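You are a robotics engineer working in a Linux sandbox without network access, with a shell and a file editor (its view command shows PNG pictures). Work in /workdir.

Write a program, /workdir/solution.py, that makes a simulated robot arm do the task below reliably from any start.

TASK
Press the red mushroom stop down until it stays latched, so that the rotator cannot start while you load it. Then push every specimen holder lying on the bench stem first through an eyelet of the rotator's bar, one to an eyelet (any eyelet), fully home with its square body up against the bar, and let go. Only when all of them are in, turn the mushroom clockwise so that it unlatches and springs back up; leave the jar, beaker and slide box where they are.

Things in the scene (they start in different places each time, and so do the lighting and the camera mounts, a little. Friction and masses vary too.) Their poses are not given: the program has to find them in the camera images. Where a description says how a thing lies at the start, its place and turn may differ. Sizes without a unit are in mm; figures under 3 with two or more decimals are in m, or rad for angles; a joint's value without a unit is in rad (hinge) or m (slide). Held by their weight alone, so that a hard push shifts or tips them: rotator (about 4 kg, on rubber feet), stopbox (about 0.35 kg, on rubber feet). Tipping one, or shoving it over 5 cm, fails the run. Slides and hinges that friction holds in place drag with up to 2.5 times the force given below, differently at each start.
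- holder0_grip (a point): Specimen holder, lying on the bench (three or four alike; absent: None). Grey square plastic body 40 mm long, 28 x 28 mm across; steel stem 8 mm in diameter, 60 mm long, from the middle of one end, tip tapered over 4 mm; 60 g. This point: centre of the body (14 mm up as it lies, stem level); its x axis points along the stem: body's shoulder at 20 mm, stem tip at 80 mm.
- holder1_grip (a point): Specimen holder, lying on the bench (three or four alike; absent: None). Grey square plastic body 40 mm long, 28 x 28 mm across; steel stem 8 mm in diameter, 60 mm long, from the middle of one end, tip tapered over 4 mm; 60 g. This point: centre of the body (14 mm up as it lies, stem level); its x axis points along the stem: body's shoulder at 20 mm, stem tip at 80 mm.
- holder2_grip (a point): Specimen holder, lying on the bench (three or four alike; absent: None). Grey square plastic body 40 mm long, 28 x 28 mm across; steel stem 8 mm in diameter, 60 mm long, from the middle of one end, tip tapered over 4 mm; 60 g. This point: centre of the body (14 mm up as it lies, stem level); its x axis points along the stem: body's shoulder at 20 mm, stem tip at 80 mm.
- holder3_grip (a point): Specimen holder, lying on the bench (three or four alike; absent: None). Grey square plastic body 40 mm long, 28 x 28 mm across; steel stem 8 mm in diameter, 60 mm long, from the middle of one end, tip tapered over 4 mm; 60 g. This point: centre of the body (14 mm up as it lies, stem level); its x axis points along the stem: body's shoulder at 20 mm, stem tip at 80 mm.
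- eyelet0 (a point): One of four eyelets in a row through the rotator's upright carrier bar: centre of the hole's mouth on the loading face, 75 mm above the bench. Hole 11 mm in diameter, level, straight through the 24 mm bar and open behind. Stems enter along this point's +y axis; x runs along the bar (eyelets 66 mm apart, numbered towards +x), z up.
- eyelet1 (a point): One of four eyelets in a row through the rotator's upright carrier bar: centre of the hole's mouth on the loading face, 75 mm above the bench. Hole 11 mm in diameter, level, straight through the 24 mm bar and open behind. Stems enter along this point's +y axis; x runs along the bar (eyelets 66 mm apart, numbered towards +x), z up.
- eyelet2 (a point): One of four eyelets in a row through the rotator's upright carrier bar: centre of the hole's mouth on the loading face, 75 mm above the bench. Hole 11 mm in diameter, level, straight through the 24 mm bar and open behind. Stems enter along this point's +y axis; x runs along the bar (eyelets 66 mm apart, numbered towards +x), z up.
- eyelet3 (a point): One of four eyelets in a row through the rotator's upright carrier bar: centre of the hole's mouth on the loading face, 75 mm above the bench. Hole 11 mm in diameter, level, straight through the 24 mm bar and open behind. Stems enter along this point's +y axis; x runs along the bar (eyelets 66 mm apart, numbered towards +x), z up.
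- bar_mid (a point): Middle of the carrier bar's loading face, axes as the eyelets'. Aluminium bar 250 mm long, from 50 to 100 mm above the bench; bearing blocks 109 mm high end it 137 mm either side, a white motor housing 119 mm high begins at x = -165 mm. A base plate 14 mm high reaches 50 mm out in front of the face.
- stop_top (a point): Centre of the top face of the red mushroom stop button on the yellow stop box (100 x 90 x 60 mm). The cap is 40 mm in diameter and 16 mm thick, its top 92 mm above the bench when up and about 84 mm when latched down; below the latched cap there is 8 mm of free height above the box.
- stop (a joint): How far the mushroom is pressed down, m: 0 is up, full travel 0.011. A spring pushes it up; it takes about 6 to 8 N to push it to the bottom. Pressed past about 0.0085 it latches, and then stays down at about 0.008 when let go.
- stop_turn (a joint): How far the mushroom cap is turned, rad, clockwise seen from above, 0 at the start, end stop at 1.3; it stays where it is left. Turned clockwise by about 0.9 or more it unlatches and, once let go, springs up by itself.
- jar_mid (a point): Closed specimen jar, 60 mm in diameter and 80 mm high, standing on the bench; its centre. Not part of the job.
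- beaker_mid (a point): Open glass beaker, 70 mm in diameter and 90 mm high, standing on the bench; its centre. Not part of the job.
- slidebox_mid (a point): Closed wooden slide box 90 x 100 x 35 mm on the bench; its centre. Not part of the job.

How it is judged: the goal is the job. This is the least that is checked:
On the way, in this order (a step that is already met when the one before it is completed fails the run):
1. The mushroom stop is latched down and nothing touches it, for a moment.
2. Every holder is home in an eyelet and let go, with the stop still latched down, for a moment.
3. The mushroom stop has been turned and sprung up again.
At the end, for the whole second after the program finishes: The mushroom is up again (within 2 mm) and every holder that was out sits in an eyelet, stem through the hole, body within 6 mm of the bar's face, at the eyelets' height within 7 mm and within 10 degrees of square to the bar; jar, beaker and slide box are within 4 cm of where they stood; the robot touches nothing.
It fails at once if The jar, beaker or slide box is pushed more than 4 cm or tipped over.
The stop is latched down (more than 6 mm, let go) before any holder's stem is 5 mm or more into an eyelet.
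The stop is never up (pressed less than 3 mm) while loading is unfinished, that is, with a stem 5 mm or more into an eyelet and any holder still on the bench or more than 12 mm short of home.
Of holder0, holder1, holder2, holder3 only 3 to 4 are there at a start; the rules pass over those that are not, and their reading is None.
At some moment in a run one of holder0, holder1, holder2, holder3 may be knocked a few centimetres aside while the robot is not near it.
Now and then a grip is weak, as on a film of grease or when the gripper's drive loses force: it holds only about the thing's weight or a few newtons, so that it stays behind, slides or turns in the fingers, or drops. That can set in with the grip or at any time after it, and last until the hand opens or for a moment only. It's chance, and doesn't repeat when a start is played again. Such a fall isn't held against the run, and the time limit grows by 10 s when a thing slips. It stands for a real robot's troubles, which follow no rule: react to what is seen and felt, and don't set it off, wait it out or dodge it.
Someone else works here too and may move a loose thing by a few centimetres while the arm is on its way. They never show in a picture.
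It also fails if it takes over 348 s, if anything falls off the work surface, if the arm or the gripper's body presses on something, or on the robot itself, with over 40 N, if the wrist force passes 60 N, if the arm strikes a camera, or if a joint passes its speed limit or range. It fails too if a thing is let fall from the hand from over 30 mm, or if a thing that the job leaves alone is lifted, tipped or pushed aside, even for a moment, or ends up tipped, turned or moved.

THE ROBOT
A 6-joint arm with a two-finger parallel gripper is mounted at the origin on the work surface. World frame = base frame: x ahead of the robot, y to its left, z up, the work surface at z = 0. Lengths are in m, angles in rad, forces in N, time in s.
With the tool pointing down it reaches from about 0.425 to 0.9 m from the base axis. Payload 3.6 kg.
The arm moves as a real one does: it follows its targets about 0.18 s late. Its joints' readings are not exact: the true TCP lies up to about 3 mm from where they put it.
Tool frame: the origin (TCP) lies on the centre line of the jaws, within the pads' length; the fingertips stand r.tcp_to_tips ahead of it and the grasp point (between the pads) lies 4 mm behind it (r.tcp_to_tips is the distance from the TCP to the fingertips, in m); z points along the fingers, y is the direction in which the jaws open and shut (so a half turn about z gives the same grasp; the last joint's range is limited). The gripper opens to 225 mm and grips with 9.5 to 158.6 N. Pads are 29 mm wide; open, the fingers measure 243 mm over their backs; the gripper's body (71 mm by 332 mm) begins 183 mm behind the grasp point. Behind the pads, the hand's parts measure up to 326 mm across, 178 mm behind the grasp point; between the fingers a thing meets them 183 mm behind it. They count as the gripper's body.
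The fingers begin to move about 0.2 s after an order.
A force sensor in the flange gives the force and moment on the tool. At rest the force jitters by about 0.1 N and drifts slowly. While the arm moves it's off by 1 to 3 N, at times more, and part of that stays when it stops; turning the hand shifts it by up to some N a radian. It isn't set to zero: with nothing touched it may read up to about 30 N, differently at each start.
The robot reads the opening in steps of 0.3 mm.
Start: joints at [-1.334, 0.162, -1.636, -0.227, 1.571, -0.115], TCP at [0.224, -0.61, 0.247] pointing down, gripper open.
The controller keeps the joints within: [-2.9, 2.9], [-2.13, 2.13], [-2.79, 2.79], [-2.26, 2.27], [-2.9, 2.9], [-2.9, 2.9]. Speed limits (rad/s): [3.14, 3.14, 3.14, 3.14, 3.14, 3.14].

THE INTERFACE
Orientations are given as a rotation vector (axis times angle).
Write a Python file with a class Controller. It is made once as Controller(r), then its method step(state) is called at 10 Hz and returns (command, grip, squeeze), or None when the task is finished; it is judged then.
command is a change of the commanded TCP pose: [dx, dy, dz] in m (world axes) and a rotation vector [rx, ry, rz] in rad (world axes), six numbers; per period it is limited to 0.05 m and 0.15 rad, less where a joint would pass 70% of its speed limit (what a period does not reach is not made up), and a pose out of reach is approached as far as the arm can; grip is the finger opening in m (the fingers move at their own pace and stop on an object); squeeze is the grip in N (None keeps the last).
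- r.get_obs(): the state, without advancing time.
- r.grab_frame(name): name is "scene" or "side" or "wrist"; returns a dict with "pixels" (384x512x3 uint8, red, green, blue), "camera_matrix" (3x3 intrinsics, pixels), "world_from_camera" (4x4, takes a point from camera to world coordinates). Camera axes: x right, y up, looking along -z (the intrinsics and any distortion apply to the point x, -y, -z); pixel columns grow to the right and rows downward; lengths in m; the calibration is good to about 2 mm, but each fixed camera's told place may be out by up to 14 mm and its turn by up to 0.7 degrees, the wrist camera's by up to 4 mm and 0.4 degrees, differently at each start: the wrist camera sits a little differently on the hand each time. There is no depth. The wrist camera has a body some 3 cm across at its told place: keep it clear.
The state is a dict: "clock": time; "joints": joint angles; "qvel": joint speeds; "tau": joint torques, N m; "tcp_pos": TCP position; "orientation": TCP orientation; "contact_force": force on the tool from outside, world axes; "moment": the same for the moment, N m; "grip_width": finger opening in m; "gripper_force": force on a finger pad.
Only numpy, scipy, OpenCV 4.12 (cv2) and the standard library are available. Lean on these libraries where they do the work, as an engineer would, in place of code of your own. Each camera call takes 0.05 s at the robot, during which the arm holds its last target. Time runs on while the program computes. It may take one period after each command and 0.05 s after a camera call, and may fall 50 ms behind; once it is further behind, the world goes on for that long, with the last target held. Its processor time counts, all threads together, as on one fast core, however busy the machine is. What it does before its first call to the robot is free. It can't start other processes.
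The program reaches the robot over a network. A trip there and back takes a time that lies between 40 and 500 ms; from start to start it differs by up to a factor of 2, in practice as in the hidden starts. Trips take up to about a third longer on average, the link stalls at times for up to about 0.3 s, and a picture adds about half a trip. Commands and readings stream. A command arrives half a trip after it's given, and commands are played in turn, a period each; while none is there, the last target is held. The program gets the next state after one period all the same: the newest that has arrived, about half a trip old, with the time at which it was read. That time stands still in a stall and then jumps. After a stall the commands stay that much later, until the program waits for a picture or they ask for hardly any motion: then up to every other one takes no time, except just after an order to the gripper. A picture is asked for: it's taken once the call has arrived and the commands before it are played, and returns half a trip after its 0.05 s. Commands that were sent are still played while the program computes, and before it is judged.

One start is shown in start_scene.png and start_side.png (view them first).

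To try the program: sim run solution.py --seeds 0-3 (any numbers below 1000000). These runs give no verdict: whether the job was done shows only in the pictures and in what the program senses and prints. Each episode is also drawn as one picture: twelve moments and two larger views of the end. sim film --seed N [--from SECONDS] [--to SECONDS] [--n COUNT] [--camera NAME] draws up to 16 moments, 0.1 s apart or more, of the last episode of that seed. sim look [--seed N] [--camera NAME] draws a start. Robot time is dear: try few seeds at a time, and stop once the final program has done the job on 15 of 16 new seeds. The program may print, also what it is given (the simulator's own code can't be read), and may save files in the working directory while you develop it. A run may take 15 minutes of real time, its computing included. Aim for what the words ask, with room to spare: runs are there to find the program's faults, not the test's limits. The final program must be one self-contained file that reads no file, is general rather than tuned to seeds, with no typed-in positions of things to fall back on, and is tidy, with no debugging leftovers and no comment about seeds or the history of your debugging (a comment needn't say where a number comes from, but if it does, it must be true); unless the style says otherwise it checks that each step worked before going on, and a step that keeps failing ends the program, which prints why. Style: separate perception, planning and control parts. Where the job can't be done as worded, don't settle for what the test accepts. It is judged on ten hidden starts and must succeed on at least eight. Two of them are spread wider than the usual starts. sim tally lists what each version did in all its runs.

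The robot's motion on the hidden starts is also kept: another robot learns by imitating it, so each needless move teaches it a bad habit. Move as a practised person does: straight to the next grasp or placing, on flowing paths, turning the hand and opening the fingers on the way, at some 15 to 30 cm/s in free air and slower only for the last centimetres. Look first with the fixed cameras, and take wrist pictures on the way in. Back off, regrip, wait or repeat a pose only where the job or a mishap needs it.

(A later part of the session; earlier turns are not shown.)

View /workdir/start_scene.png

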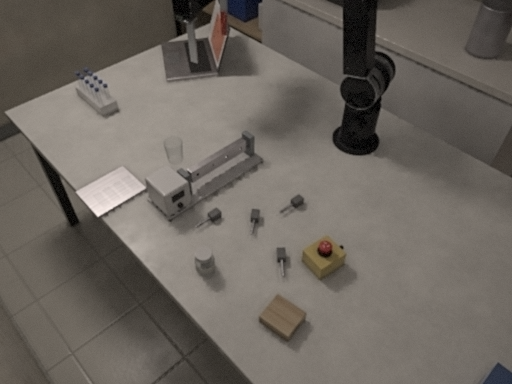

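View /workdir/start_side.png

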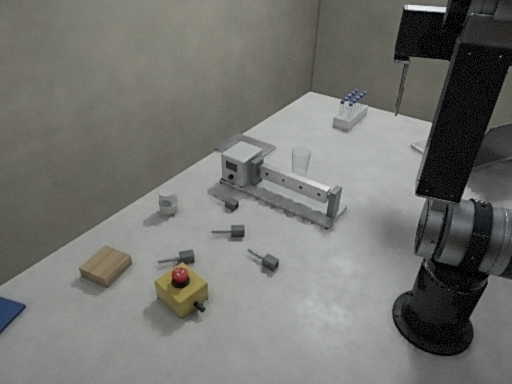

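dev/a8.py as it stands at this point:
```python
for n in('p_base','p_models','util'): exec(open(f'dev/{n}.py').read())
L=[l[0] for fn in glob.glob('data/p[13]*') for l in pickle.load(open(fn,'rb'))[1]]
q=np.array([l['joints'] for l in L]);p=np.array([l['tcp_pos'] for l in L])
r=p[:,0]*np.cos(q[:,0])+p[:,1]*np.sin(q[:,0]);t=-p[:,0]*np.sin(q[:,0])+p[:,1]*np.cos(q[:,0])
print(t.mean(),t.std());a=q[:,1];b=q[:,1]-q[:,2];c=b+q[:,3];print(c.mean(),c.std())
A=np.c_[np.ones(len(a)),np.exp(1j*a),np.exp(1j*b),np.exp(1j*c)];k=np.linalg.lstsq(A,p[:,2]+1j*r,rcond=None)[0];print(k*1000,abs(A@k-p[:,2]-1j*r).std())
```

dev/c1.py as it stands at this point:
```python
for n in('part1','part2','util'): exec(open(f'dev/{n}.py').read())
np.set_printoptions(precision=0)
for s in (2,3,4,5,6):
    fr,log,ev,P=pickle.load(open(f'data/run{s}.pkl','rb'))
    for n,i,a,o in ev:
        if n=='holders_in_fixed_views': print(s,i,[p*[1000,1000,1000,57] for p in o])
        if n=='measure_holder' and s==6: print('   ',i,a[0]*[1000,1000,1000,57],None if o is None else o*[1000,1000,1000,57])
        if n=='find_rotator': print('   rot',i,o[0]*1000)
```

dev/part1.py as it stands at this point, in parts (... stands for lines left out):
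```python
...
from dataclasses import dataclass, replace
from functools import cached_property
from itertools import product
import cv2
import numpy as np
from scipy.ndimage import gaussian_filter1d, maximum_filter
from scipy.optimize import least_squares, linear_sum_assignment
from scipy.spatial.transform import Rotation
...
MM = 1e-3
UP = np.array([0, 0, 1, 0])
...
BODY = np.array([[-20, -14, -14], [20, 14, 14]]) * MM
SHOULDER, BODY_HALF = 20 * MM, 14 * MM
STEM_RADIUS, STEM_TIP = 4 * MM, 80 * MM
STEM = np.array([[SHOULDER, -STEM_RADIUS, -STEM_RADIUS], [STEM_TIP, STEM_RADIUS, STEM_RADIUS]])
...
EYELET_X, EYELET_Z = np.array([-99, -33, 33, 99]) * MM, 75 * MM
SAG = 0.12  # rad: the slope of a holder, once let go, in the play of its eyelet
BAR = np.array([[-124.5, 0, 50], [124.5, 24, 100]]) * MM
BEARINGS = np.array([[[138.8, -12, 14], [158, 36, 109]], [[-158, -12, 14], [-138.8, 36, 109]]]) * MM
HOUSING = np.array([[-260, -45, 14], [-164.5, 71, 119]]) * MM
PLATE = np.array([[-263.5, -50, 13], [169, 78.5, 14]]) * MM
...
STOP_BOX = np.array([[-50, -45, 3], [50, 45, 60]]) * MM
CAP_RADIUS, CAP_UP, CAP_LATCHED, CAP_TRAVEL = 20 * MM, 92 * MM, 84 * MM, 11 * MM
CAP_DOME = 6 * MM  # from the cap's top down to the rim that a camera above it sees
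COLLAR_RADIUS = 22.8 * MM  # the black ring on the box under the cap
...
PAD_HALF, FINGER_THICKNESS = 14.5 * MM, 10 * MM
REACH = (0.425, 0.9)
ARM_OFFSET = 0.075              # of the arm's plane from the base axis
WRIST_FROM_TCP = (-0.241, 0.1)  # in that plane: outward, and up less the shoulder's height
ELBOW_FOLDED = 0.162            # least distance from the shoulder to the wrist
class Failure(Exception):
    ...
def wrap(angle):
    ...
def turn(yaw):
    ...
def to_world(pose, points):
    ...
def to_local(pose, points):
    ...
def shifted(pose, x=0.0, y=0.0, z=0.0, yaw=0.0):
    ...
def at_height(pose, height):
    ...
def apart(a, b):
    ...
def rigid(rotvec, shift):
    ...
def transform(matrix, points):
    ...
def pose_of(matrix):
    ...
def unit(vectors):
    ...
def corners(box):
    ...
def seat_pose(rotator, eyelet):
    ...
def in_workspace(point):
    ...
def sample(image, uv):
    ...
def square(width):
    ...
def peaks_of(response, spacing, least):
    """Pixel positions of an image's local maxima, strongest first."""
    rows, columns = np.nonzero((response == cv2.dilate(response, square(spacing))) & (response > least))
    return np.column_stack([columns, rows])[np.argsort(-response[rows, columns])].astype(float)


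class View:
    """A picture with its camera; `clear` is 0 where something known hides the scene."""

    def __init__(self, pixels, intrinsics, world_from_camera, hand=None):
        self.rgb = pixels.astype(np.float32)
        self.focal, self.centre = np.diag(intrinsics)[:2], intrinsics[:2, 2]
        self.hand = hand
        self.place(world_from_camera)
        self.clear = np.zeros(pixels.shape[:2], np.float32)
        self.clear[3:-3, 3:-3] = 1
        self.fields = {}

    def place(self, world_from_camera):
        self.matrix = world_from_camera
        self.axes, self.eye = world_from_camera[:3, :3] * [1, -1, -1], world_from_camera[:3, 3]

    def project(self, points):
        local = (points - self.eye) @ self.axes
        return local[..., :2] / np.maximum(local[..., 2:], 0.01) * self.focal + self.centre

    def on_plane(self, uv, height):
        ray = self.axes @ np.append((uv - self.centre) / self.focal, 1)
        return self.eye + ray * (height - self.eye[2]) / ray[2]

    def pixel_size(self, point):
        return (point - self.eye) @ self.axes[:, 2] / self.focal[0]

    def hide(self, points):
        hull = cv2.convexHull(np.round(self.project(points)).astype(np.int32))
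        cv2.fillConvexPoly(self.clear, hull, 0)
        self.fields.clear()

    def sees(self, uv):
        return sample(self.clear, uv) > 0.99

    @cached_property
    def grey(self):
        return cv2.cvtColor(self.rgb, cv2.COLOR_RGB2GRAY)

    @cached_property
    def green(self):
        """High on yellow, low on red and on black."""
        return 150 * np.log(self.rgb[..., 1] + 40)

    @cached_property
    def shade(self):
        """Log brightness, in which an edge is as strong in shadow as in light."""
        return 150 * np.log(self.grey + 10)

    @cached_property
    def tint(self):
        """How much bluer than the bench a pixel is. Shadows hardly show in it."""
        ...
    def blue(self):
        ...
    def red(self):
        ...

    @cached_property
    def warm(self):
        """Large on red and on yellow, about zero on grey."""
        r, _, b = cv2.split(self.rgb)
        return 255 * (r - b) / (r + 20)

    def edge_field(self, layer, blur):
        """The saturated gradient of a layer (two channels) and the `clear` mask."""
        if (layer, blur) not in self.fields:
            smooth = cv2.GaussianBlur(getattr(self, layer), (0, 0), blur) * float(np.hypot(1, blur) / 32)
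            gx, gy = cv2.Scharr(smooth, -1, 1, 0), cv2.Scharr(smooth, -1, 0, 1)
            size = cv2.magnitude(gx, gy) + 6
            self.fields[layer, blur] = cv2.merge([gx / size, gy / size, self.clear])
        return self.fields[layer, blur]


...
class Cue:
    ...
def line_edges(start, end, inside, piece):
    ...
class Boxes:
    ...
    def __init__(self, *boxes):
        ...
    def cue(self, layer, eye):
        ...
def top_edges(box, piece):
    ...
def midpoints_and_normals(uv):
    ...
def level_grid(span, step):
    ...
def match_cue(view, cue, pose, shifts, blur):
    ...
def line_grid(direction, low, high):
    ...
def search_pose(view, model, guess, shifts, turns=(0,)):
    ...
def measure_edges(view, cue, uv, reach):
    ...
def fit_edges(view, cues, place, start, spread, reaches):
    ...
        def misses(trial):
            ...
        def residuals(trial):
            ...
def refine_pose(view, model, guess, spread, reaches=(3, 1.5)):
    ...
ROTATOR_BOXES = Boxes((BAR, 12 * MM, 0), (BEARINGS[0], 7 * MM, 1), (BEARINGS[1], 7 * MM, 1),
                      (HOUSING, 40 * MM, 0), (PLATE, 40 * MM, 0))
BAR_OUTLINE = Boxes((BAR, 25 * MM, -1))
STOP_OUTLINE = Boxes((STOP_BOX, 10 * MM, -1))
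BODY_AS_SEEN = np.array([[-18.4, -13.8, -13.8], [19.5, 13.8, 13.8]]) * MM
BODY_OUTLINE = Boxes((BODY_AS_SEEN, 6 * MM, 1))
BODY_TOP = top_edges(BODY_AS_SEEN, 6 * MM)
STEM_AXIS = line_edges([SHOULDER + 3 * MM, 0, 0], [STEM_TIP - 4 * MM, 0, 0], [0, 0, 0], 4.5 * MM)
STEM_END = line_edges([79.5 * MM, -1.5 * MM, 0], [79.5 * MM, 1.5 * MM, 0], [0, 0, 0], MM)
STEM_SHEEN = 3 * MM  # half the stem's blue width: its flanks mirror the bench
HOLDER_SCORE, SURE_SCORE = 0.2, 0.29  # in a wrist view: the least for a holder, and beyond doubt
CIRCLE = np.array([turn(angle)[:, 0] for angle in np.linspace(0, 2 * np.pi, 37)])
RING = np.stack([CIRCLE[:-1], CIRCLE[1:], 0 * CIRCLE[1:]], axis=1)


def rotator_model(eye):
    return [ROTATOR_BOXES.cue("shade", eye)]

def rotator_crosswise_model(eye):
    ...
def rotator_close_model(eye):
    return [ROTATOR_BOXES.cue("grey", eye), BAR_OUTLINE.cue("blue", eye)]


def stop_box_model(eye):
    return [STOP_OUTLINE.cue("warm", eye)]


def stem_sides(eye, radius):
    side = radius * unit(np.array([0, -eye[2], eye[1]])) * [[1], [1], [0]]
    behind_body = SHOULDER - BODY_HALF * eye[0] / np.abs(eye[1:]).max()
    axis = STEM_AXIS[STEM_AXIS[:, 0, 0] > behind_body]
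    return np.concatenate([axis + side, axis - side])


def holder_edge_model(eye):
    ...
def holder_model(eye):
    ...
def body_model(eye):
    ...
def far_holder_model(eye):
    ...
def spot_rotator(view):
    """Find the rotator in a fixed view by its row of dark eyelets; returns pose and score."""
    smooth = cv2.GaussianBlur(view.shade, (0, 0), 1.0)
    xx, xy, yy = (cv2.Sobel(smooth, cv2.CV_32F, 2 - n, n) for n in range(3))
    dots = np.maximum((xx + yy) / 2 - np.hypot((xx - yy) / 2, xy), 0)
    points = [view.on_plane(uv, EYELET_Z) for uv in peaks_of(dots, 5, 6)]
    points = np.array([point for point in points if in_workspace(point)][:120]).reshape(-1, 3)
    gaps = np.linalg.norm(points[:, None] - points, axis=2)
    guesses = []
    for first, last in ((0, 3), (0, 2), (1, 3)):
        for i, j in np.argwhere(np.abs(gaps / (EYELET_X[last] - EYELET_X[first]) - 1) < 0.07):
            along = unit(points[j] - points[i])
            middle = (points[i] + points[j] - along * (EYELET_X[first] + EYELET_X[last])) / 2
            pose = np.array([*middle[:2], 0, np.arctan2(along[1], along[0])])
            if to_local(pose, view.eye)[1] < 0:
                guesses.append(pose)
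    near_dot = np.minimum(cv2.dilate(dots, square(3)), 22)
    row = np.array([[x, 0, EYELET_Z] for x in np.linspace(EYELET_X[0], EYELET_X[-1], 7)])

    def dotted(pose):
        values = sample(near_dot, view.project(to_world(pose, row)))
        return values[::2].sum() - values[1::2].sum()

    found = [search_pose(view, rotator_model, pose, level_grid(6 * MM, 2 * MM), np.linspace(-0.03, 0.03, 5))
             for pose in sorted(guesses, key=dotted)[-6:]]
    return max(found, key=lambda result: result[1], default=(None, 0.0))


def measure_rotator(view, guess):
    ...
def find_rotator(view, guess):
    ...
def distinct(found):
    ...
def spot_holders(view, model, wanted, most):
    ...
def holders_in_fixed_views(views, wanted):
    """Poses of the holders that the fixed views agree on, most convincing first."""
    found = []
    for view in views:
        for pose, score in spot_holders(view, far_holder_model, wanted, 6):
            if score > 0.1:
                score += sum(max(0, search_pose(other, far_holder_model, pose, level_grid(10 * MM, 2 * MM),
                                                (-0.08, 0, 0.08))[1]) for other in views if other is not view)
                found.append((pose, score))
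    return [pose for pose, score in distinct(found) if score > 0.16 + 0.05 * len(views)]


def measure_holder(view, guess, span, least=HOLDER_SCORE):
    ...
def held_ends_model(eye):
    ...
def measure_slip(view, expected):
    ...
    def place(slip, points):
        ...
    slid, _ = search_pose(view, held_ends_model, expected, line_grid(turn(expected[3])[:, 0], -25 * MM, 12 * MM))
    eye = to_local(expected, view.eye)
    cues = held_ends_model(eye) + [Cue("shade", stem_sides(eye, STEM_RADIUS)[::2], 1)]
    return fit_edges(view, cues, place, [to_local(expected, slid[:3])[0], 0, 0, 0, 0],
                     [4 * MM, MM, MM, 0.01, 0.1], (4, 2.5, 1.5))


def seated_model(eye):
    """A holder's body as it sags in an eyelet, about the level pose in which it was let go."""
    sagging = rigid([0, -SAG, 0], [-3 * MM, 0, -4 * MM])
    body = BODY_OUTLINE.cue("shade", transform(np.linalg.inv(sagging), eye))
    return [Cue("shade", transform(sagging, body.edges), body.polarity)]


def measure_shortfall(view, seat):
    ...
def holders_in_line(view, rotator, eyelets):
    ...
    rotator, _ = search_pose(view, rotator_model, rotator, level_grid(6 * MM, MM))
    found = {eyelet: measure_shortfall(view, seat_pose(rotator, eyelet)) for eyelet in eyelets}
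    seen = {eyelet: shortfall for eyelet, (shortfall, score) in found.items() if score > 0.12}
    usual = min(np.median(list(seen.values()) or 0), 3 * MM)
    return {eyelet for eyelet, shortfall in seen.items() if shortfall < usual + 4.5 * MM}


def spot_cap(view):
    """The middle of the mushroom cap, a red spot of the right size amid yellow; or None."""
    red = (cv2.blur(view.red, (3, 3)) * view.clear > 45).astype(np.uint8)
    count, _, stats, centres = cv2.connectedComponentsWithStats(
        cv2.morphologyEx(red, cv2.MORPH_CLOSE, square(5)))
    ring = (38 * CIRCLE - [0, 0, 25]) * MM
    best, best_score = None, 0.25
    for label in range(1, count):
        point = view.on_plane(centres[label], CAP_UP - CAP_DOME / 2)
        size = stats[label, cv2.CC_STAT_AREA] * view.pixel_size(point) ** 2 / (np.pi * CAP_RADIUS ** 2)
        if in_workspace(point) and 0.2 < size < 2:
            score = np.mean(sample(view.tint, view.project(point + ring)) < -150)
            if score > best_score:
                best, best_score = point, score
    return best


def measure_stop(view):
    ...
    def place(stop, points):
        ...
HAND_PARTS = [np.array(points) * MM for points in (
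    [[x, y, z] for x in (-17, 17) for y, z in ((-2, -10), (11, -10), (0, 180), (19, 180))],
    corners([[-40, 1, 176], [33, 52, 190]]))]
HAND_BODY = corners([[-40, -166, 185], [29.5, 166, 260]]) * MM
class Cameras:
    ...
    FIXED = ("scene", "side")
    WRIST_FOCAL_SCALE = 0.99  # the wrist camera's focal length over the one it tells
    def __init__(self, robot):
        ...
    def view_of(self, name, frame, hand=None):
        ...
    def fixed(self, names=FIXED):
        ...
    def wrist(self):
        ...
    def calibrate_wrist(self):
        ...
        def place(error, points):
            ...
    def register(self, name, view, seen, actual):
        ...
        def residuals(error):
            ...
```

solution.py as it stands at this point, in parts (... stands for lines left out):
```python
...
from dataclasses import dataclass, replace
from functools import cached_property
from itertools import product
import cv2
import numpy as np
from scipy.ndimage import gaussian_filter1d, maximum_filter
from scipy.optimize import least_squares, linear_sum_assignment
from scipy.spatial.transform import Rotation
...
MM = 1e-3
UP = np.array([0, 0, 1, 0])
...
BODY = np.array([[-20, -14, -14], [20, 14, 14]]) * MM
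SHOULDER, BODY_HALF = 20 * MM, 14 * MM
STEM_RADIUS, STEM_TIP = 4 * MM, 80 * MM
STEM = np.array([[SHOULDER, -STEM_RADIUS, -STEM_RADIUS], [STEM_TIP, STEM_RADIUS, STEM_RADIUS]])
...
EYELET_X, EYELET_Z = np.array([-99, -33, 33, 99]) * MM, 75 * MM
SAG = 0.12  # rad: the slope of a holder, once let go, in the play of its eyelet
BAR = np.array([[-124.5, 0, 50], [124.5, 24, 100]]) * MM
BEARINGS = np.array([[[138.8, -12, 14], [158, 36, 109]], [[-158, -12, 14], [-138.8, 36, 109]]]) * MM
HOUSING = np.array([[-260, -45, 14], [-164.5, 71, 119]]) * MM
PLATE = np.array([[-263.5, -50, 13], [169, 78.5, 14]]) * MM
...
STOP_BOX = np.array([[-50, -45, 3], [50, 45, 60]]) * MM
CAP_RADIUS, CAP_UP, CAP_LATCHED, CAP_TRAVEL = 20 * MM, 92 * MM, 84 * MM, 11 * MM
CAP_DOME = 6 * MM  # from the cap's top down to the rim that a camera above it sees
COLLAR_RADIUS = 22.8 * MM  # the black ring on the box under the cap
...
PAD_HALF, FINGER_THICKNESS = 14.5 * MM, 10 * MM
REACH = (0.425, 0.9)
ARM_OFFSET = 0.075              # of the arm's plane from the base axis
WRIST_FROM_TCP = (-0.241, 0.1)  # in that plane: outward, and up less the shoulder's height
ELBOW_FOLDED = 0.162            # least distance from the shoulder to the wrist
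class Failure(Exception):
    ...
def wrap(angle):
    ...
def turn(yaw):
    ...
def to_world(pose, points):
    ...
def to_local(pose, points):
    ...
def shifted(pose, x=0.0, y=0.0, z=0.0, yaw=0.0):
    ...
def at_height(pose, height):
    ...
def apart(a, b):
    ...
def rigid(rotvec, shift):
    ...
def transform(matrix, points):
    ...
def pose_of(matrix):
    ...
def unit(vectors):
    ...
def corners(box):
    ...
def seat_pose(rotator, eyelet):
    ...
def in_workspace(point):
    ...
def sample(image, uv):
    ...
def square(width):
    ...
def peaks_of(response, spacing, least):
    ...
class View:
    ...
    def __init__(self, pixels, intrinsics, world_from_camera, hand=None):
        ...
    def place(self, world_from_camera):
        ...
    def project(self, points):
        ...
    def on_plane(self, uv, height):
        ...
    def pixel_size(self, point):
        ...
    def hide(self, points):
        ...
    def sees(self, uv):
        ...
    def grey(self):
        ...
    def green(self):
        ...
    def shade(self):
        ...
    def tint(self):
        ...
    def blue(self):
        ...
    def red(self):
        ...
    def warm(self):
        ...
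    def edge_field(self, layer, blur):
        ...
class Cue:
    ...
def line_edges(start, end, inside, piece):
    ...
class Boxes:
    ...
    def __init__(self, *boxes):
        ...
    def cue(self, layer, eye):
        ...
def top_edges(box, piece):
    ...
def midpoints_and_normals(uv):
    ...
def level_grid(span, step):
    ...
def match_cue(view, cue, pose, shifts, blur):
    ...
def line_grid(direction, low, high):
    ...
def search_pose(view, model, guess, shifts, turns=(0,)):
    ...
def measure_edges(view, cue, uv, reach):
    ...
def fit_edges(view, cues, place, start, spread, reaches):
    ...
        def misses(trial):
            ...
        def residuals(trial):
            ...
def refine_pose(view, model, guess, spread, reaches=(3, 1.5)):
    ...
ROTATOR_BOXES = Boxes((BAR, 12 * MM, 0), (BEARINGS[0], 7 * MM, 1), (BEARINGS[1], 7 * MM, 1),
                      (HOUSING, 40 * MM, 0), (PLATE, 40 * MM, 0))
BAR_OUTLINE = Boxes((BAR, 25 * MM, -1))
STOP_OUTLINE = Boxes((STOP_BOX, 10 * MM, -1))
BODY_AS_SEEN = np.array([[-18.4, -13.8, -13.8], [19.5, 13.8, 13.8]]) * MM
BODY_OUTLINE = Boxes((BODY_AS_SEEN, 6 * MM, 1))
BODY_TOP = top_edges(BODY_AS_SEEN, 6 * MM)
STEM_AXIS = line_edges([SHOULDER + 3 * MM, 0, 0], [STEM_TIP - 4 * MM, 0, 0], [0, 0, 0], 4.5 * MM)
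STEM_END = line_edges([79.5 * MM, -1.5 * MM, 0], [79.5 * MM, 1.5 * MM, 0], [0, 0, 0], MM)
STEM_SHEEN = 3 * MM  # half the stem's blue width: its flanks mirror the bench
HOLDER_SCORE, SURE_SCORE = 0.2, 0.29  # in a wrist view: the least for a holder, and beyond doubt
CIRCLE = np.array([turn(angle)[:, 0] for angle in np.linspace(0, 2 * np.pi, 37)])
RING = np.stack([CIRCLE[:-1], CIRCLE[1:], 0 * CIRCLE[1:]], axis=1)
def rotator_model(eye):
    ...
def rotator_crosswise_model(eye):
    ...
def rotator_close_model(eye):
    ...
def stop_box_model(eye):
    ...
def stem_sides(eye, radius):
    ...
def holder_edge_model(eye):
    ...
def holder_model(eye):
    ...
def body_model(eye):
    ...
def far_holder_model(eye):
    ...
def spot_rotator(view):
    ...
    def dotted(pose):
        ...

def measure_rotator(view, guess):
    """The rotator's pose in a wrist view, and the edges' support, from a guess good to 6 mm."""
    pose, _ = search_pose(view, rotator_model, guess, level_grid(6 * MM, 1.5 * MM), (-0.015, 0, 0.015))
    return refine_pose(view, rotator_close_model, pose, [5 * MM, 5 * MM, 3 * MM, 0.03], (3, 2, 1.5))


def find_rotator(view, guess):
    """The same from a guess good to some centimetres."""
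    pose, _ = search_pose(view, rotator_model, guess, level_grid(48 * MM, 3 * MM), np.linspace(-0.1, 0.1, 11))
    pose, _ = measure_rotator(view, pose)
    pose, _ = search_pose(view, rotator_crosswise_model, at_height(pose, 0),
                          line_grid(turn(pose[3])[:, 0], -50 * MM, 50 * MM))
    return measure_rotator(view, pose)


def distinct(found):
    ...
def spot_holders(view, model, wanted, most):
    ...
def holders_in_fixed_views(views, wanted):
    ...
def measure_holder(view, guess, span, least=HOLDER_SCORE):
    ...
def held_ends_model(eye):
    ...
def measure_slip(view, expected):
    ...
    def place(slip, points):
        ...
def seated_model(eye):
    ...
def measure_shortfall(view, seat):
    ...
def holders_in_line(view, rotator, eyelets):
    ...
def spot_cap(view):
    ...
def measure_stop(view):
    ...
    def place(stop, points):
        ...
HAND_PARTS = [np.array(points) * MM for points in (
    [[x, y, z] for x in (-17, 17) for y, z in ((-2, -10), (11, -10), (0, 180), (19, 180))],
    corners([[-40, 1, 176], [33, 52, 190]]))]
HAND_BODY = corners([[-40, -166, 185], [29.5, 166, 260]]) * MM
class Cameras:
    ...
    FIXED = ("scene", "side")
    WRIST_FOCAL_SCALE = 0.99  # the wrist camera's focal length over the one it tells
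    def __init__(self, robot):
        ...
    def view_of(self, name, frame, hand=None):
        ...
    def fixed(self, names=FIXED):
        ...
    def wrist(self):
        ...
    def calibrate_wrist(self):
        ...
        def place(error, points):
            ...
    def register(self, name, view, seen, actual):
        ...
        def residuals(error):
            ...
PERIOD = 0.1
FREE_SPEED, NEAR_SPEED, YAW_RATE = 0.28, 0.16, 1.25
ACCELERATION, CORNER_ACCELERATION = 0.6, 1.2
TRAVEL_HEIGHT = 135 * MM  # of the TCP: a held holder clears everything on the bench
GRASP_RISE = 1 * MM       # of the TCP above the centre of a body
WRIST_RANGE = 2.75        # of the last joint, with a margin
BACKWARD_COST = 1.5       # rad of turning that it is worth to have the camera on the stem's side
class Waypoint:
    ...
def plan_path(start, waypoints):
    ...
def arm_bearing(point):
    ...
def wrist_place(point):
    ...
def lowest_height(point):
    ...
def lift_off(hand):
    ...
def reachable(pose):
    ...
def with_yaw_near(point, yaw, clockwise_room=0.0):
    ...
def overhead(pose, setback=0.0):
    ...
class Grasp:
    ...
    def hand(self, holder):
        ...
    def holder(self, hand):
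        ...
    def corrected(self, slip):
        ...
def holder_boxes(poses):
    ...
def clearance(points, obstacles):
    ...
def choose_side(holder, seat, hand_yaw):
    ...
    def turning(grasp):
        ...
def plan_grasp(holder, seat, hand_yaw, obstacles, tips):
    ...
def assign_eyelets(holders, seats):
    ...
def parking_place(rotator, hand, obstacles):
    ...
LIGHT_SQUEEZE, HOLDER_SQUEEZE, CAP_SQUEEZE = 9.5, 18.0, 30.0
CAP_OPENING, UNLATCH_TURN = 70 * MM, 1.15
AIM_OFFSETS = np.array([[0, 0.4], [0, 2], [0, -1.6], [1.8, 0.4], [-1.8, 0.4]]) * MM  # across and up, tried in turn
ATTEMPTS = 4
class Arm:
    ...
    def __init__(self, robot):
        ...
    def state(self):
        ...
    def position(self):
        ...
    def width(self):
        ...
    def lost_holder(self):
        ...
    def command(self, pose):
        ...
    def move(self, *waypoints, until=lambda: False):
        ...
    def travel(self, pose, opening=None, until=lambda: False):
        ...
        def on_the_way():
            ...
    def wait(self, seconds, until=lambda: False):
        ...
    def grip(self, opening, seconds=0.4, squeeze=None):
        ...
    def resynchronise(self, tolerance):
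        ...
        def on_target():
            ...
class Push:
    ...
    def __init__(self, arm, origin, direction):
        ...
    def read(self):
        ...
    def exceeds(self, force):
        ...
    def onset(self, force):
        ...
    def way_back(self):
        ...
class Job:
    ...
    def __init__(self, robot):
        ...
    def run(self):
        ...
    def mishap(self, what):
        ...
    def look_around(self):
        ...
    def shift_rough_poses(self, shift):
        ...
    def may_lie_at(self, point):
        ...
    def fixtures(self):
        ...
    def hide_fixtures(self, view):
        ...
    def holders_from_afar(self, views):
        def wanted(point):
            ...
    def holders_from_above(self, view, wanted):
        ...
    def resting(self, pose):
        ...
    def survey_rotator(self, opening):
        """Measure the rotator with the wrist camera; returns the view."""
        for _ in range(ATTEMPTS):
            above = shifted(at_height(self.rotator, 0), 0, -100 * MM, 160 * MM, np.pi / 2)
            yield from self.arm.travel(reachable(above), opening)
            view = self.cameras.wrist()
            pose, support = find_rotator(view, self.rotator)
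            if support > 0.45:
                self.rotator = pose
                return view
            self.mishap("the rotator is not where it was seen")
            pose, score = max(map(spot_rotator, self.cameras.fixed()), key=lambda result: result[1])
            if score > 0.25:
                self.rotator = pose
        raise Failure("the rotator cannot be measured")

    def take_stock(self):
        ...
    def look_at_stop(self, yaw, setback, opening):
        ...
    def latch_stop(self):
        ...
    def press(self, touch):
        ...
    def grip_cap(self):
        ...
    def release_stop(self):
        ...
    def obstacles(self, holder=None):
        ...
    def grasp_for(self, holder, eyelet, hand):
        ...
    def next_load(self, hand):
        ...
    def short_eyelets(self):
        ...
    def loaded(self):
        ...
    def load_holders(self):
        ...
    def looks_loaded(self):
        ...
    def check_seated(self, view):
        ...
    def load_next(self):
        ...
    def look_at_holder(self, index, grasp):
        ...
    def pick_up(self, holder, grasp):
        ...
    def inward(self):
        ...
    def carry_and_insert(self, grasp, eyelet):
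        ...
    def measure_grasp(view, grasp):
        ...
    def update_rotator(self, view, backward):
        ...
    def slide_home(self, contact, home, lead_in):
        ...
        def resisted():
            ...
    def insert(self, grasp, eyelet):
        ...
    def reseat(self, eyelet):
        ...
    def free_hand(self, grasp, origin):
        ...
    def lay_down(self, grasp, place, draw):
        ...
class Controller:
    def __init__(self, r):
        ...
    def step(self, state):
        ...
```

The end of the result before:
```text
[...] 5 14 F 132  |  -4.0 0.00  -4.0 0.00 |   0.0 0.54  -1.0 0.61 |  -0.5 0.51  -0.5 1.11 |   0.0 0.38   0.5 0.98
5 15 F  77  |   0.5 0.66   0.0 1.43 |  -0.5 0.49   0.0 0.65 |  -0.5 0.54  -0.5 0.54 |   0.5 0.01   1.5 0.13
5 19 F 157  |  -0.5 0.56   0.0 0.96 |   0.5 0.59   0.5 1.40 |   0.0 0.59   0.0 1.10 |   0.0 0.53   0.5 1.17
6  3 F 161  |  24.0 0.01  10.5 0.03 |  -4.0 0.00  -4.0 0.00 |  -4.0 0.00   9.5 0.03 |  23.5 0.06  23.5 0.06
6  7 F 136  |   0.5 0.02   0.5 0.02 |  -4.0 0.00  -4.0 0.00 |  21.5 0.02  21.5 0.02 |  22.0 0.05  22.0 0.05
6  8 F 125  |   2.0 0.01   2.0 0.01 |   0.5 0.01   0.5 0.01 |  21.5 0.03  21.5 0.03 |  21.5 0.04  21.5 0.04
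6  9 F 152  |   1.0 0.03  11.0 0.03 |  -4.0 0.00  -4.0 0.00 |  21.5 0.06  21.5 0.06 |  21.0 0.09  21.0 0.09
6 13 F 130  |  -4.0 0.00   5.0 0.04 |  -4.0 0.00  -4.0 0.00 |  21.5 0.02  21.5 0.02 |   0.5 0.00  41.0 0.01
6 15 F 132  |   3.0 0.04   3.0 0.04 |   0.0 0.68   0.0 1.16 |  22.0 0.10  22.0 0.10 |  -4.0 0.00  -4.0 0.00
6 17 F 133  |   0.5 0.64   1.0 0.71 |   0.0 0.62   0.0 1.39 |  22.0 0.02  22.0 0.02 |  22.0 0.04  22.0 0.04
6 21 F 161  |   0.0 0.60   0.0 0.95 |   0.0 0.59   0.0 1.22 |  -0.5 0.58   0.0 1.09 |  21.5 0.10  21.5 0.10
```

```bash
cd /workdir && cat > dev/c3.py <<'E'
for n in('part1','part2','util'): exec(open(f'dev/{n}.py').read())
np.set_printoptions(precision=0)
SAGGING = rigid([0, -SAG, 0], [-2.5*MM, 0, -4 * MM])
def dots(view):
    smooth = cv2.GaussianBlur(view.shade, (0, 0), 1.0)
    xx, xy, yy = (cv2.Sobel(smooth, cv2.CV_32F, 2 - n, n) for n in range(3))
    return np.maximum((xx + yy) / 2 - np.hypot((xx - yy) / 2, xy), 0)
ims=[]
for s in map(int,sys.argv[1:]):
    fr,log,ev,P=pickle.load(open(f'data/run{s}.pkl','rb'))
    r0,_=spot_rotator(V(fr[0]));w0=[e[3][0] for e in ev if e[0]=='find_rotator'][0]
    for i,f in enumerate(fr):
        if f['name']!='scene' or (i and np.hypot(*(f['obs']['tcp_pos']-w0[:3])[:2])<.25): continue
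        rot=([w0]+[e[3][0] for e in ev if e[0]=='find_rotator' and e[1]<=i])[-1]-w0+r0
        v=V(f);rot,sc=search_pose(v,rotator_model,rot,level_grid(6*MM,MM));D=dots(v)
        rot,su=refine_pose(v,rotator_model,rot,[2*MM,2*MM,.1*MM,.01],(1.5,))
        print(s,i,round(sc,2),round(su,2));im=big(v,6)
        for e in range(4):
            S=np.arange(-6,16)*MM
            pts=to_world(seat_pose(rot,e),transform(SAGGING,np.array([[[77*MM-x,y*MM,0] for y in range(-3,4)] for x in S])))
            d=sample(D,v.project(pts));k=np.unravel_index(d.argmax(),d.shape);print('   ',round(S[k[0]]*1000),k[1]-3,d.max(1),sample(D,v.project(to_world(rot,[[EYELET_X[e],0,EYELET_Z]]))))
            cv2.circle(im,tuple((v.project(pts[6,3])*6+2.5).astype(int)),2,(0,255,0),-1);cv2.circle(im,tuple((v.project(pts[16,3])*6+2.5).astype(int)),2,(0,0,255),-1)
        if i: ims.append(cv2.getRectSubPix(im,(660,380),tuple(v.project(to_world(rot,[0,0,.09]))*6)))
cv2.imwrite('m.png',grid(ims,2))
E
python3 dev/c3.py 2 3 4 5 6
```

View /workdir/m.png

```text
2 1 0.32 0.69
    14 3 [0. 0. 0. 0. 0. 0. 0. 0. 0. 0. 0. 0. 0. 0. 0. 0. 0. 0. 0. 0. 0. 0.] [12.]
    15 -3 [0. 0. 0. 0. 0. 0. 0. 0. 0. 0. 0. 0. 0. 0. 1. 1. 2. 3. 4. 4. 4. 4.] [25.]
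    14 3 [0. 0. 0. 0. 0. 0. 0. 0. 0. 0. 0. 0. 0. 0. 0. 1. 2. 3. 4. 4. 4. 4.] [28.]
    15 3 [0. 0. 0. 0. 0. 0. 0. 0. 0. 0. 0. 0. 0. 0. 0. 0. 0. 0. 1. 1. 2. 2.] [32.]
2 20 0.2 0.59
    10 -2 [ 0.  0.  0.  0.  0.  0.  0.  0.  1.  3.  5.  8. 13. 19. 26. 31. 39. 38. 33. 28. 24. 21.] [7.]
    8 -2 [ 0.  0.  0.  0.  0.  0.  1.  3.  6. 10. 16. 23. 25. 25. 26. 25. 24. 18. 14. 12. 10.  9.] [0.]
    7 1 [ 0.  0.  0.  0.  1.  4.  8. 12. 18. 20. 23. 24. 27. 28. 24. 21. 16. 12.  9.  5.  4.  3.] [0.]
    6 -2 [ 0.  0.  1.  2.  3.  4.  7. 13. 18. 24. 30. 34. 36. 32. 30. 26. 24. 19. 14.  9.  5.  2.] [0.]
2 28 0.22 0.61
    9 -2 [ 0.  0.  0.  0.  0.  0.  2.  4.  7. 10. 15. 20. 23. 27. 31. 31. 29. 24. 18. 13. 10.  7.] [0.]
    6 -3 [ 0.  0.  0.  0.  0.  1.  3.  6. 11. 16. 20. 24. 26. 25. 26. 23. 17. 13. 10.  8.  6.  5.] [0.]
    5 0 [ 0.  0.  0.  2.  5.  9. 14. 18. 21. 22. 23. 25. 25. 23. 20. 16. 12.  9.  6.  5.  3.  2.] [0.]
    4 -2 [ 0.  1.  2.  3.  4.  8. 15. 20. 27. 33. 37. 35. 33. 30. 26. 24. 18. 12.  8.  4.  1.  1.] [0.]
3 0 0.46 0.82
    11 3 [0. 0. 0. 0. 0. 0. 0. 0. 0. 0. 0. 1. 1. 2. 3. 4. 5. 5. 4. 3. 2. 2.] [22.]
    15 -3 [0. 0. 0. 0. 0. 0. 0. 0. 0. 0. 0. 0. 0. 0. 0. 0. 0. 0. 0. 1. 1. 1.] [22.]
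    15 -3 [0. 0. 0. 0. 0. 0. 0. 0. 0. 0. 0. 0. 0. 0. 0. 0. 0. 0. 0. 0. 0. 1.] [27.]
    15 0 [0. 0. 0. 0. 0. 0. 0. 0. 0. 0. 0. 0. 0. 0. 0. 0. 0. 1. 2. 2. 4. 5.] [31.]
3 15 0.27 0.69
    1 -3 [ 4.  5.  7.  8.  9. 10. 11. 12.  9.  7.  6.  5.  6.  7.  7.  6.  6.  5.  5.  5.  4.  3.] [0.]
    9 0 [ 0.  0.  1.  3.  4.  6.  8.  8.  9.  9.  8.  9. 11. 12. 14. 15. 14. 12. 11. 11. 12. 12.] [0.]
    10 -1 [ 0.  0.  0.  0.  1.  3.  5.  7. 11. 13. 13. 12. 12. 12. 14. 17. 20. 17. 15. 12.  9.  7.] [0.]
    15 0 [ 0.  0.  0.  0.  1.  2.  4.  6.  8.  7.  5.  3.  2.  2.  2.  3.  3.  4.  6.  9. 12. 16.] [0.]
4 0 0.45 0.84
    12 1 [0. 0. 0. 0. 0. 0. 0. 0. 0. 0. 0. 0. 0. 0. 1. 1. 1. 1. 2. 1. 1. 0.] [55.]
    15 3 [0. 0. 0. 0. 0. 0. 0. 0. 0. 0. 0. 0. 0. 0. 0. 0. 0. 0. 1. 1. 1. 2.] [40.]
    15 -3 [0. 0. 0. 0. 0. 0. 0. 0. 0. 0. 0. 0. 0. 0. 0. 0. 0. 0. 0. 1. 1. 1.] [39.]
    12 -3 [0. 0. 0. 0. 0. 0. 0. 0. 0. 0. 0. 0. 0. 0. 0. 0. 1. 1. 1. 1. 1. 1.] [23.]
4 37 0.34 0.77
    15 0 [0. 0. 0. 0. 0. 0. 0. 0. 0. 0. 0. 0. 0. 0. 0. 0. 0. 0. 0. 0. 0. 0.] [62.]
    3 -1 [ 1.  3.  6. 10. 15. 20. 20. 22. 21. 22. 20. 16. 13. 11. 10.  8.  7.  5.  3.  2.  1.  0.] [0.]
    3 -2 [ 3.  6.  8. 11. 13. 14. 15. 16. 17. 18. 16. 15. 12. 11.  9.  7.  5.  4.  4.  3.  3.  2.] [0.]
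    1 -2 [ 2.  3.  5.  8. 10. 13. 16. 18. 18. 15. 13. 11.  8.  7.  6.  4.  3.  2.  1.  1.  1.  0.] [0.]
5 0 0.4 0.75
    15 -3 [0. 0. 0. 0. 0. 0. 0. 0. 0. 0. 0. 0. 0. 0. 0. 0. 0. 1. 1. 1. 1. 1.] [37.]
    15 3 [0. 0. 0. 0. 0. 0. 0. 0. 0. 0. 0. 0. 0. 0. 1. 1. 1. 1. 1. 1. 1. 1.] [29.]
    12 -3 [0. 0. 0. 0. 0. 0. 0. 0. 0. 0. 0. 0. 0. 0. 0. 1. 1. 2. 2. 2. 2. 2.] [36.]
    15 2 [0. 0. 0. 0. 0. 0. 0. 0. 0. 0. 0. 0. 0. 0. 0. 0. 0. 0. 0. 1. 1. 1.] [31.]
5 17 0.29 0.72
    0 -2 [ 8. 17. 27. 41. 52. 55. 58. 55. 55. 52. 44. 31. 18.  9.  3.  0.  0.  0.  0.  0.  0.  0.] [0.]
    0 0 [13. 18. 26. 27. 32. 37. 38. 34. 29. 24. 20. 16. 12.  9.  6.  3.  1.  0.  0.  0.  0.  0.] [0.]
    2 -2 [ 7. 13. 22. 32. 41. 49. 56. 60. 61. 55. 43. 33. 24. 15.  8.  5.  3.  2.  1.  0.  0.  0.] [0.]
    3 -2 [ 0.  0.  1.  3.  7. 12. 18. 25. 31. 33. 30. 28. 25. 21. 17. 13. 10.  7.  4.  2.  2.  1.] [0.]
6 0 0.52 0.89
    -6 -3 [0. 0. 0. 0. 0. 0. 0. 0. 0. 0. 0. 0. 0. 0. 0. 0. 0. 0. 0. 0. 0. 0.] [37.]
    15 -3 [0. 0. 0. 0. 0. 0. 0. 0. 0. 0. 0. 0. 0. 0. 0. 0. 1. 1. 2. 3. 3. 4.] [43.]
    -6 3 [0. 0. 0. 0. 0. 0. 0. 0. 0. 0. 0. 0. 0. 0. 0. 0. 0. 0. 0. 0. 0. 0.] [46.]
    15 2 [0. 0. 0. 0. 0. 0. 0. 0. 0. 0. 0. 0. 0. 0. 1. 1. 2. 3. 3. 3. 4. 4.] [37.]
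6 19 0.38 0.82
    3 -1 [ 1.  2.  5.  9. 14. 21. 25. 26. 26. 26. 26. 22. 19. 15. 10.  7.  4.  3.  2.  1.  0.  0.] [0.]
    5 0 [ 0.  0.  1.  4.  7. 13. 19. 22. 24. 25. 25. 25. 24. 22. 18. 15. 12.  9.  6.  4.  2.  1.] [0.]
    5 -2 [ 0.  1.  3.  5.  8. 12. 14. 14. 15. 15. 16. 17. 15. 11.  8.  5.  3.  3.  3.  2.  1.  1.] [0.]
    15 -3 [0. 0. 0. 0. 0. 0. 0. 0. 0. 0. 0. 0. 0. 0. 0. 0. 0. 0. 1. 1. 2. 2.] [48.]
```

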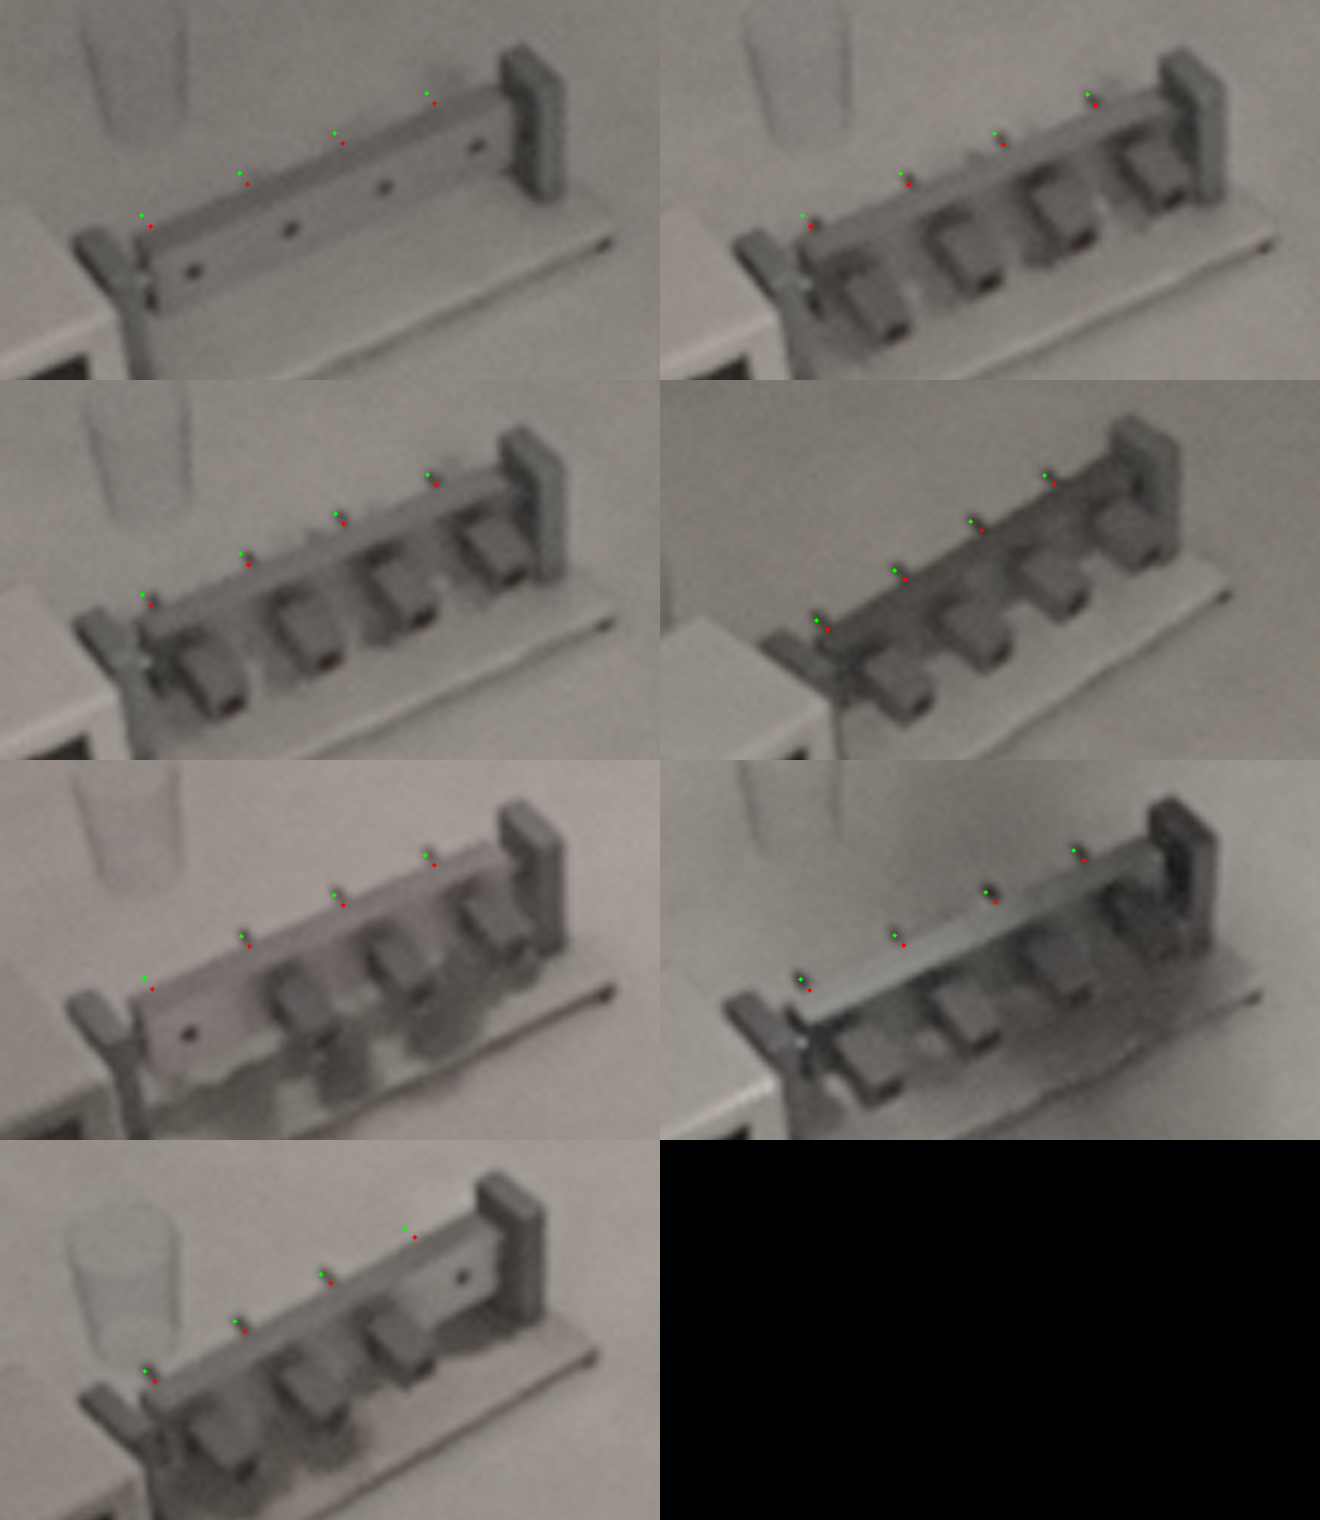

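```bash
cd /workdir && cat dev/ed.py; cat > dev/e1.py <<'E'
exec(open('dev/ed.py').read())
def span(s,a,b,new):
    i=s.index(a); j=s.index(b,i); return s[:i]+new+s[j:]
def rep(s,a,b):
    assert s.count(a)==1,(a,s.count(a)); return s.replace(a,b)
s=open('dev/part1.py').read()
s=rep(s,'''    def edge_field(self''','''    @cached_property
    def dots(self):
        """High on small dark spots, zero on straight edges."""
        smooth = cv2.GaussianBlur(self.shade, (0, 0), 1.0)
        xx, xy, yy = (cv2.Sobel(smooth, cv2.CV_32F, 2 - n, n) for n in range(3))
        return np.maximum((xx + yy) / 2 - np.hypot((xx - yy) / 2, xy), 0)

    def edge_field(self''')
s=span(s,'''    smooth = cv2.GaussianBlur(view.shade, (0, 0), 1.0)''','''    points = np.array([point for point in points if in_w''','''    points = [view.on_plane(uv, EYELET_Z) for uv in peaks_of(view.dots, 5, 6)]
''')
s=rep(s,'cv2.dilate(dots,','cv2.dilate(view.dots,')
s=rep(s,'HOLDER_SCORE, SURE_SCORE = 0.2, 0.29','HOLDER_SCORE, SURE_SCORE = 0.22, 0.29')
s=rep(s,'CIRCLE = np.array','''SAGGING = rigid([0, -SAG, 0], [-2.5 * MM, 0, -4 * MM])  # a holder once let go, from its level seat pose
CIRCLE = np.array''')
s=span(s,'def seated_model','def spot_cap','''def seated_cues(eye):
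    """A body's two sides and its rear; streaks on its stem, streaks beyond the tip, and the tip."""
    sides = BODY_TOP[(BODY_TOP[:, 0, 1] == BODY_TOP[:, 1, 1]) & (BODY_TOP[:, 0, 0] < 5 * MM)]
    body = BODY_OUTLINE.cue("shade", eye)
    rear = body.edges[(body.polarity != 0) & np.all(body.edges[:, :2, 0] == BODY_AS_SEEN[0, 0], axis=1)]
    axis = line_edges([STEM_TIP - 12 * MM, 0, 0], [STEM_TIP - 4 * MM, 0, 0], [0, 0, 0], 2 * MM)
    streaks = np.concatenate([axis + offset * across_stem(eye) for offset in np.linspace(-3.8, 3.8, 6) * MM])
    parts = ((sides[sides[:, 0, 1] < 0], 0), (sides[sides[:, 0, 1] > 0], 0), (rear, 1),
             (streaks, 0), (streaks + [14 * MM, 0, 0], 0), (STEM_END + [MM, 0, 0], 1))
    return [Cue("shade", transform(SAGGING, edges), polarity) for edges, polarity in parts]


def measure_shortfall(view, seat):
    """How far short of its `seat` pose a holder sits in an eyelet, and the score for that."""
    shortfalls = np.arange(-4, 45, 0.5) * MM
    shifts = -shortfalls[:, None] * (turn(seat[3]) @ SAGGING[:3, 0])
    eye = transform(np.linalg.inv(SAGGING), to_local(seat, view.eye))
    left, right, rear, stem, beyond, tip = (np.maximum(match_cue(view, cue, seat, shifts, 0.7), 0)
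                                            for cue in seated_cues(eye))
    score = np.cbrt(left * right * rear) + np.sqrt(np.maximum(stem - beyond, 0) * tip)
    return shortfalls[score.argmax()], score.max()


def seated_holders(view, rotator):
    """The holders that a wrist view shows in the eyelets, as {eyelet: how far short of home}."""
    bar_top = corners(BAR + np.array([[-1, -1.5, 0], [1, 1.5, 0]]) * MM)[1::2]
    view.hide(to_world(rotator, bar_top))
    found = [measure_shortfall(view, seat_pose(rotator, eyelet)) for eyelet in range(len(EYELET_X))]
    return {eyelet: shortfall for eyelet, (shortfall, score) in enumerate(found) if score > 0.38}


def tips_in_line(view, rotator, eyelets):
    """Whether the stems' tips, dark dots beyond the bar in a fixed view, all stand out equally far."""
    rotator, _ = search_pose(view, rotator_model, at_height(rotator, 0), level_grid(8 * MM, MM))
    rotator, _ = refine_pose(view, rotator_model, rotator, [2 * MM, 2 * MM, 0.1 * MM, 0.01], (1.5,))
    inward_from_tip = transform(SAGGING, [[[STEM_TIP - x * MM, y * MM, 0] for y in range(-3, 4)]
                                          for x in range(-6, 14)])
    starts = []
    for eyelet in eyelets:
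        dark = sample(view.dots, view.project(to_world(seat_pose(rotator, eyelet), inward_from_tip)))
        starts.append(np.argmax(np.append(dark.max(axis=1) > 4.5, True)) * MM)
    return max(starts) < np.median(starts) + 4.7 * MM


''')
s=rep(s,'''def stem_sides(eye, radius):
    side = radius * unit(np.array([0, -eye[2], eye[1]])) * [[1], [1], [0]]
''','''def across_stem(eye):
    """Moves the ends of a piece of the stem's axis sideways, as seen from `eye`."""
    return unit(np.array([0, -eye[2], eye[1]])) * [[1], [1], [0]]


def stem_sides(eye, radius):
    side = radius * across_stem(eye)
''')
s=rep(s,'"""Poses of the holders that the fixed views agree on, most convincing first."""','"""The holders that the fixed views agree on: a list of (pose, score), best first."""')
s=rep(s,'return [pose for pose, score in distinct(found) if score > 0.16','return [(pose, score) for pose, score in distinct(found) if score > 0.16')
open('dev/part1.py','w').write(s)
E
python3 dev/e1.py; cat > dev/c4.py <<'E'
for n in('part1','part2','util'): exec(open(f'dev/{n}.py').read())
for s in range(24):
    d=pickle.load(open(f'data/s{s}.pkl','rb'))
    if s==0: print(type(d),[type(x) for x in d],len(d[0]))
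    fr=d[0] if isinstance(d,tuple) else d
    class R:
        tcp_to_tips=.008
        def grab_frame(s,n): return fr[['scene','side','wrist'].index(n)]
        def get_obs(s): return fr[2]['obs']
    j=Job(R());j.look_around();print(s,[round(float(x[1]),2) for x in j.holders])
E
python3 dev/c4.py
```

```text
class Ed:
    def __init__(s,p): s.p=p; s.t=open(p).read()
    def rep(s,a,b):
        assert s.t.count(a)>=1,a
        s.t=s.t.replace(a,b)
    def span(s,a,b,new):
        i=s.t.index(a);j=s.t.index(b,i+1);s.t=s.t[:i]+new+s.t[j:]
    def save(s): open(s.p,'w').write(s.t)
<class 'list'> [<class 'dict'>, <class 'dict'>, <class 'dict'>] 5
0 [0.66, 0.66, 0.61]
1 [0.76, 0.75, 0.72, 0.6]
2 [0.48, 0.47, 0.47, 0.43]
3 [0.72, 0.68, 0.65, 0.56]
4 [0.79, 0.75, 0.57]
5 [0.72, 0.67, 0.63, 0.54]
6 [0.74, 0.7, 0.69, 0.51]
7 [0.73, 0.71, 0.65, 0.54]
8 [0.75, 0.75, 0.65]
9 [0.69, 0.68, 0.58, 0.49]
10 [0.76, 0.71, 0.63]
11 [0.74, 0.73, 0.7, 0.54]
12 [0.6, 0.56, 0.52, 0.52]
13 [0.64, 0.57, 0.55, 0.54]
14 [0.62, 0.58, 0.55]
15 [0.56, 0.54, 0.51, 0.45]
16 [0.69, 0.63, 0.58]
17 [0.81, 0.77, 0.69, 0.66]
18 [0.79, 0.73, 0.53]
19 [0.59, 0.58, 0.54, 0.47]
20 [0.75, 0.68, 0.66, 0.63]
21 [0.6, 0.54, 0.53, 0.5]
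22 [0.64, 0.63, 0.61, 0.6]
23 [0.79, 0.69, 0.62]
```

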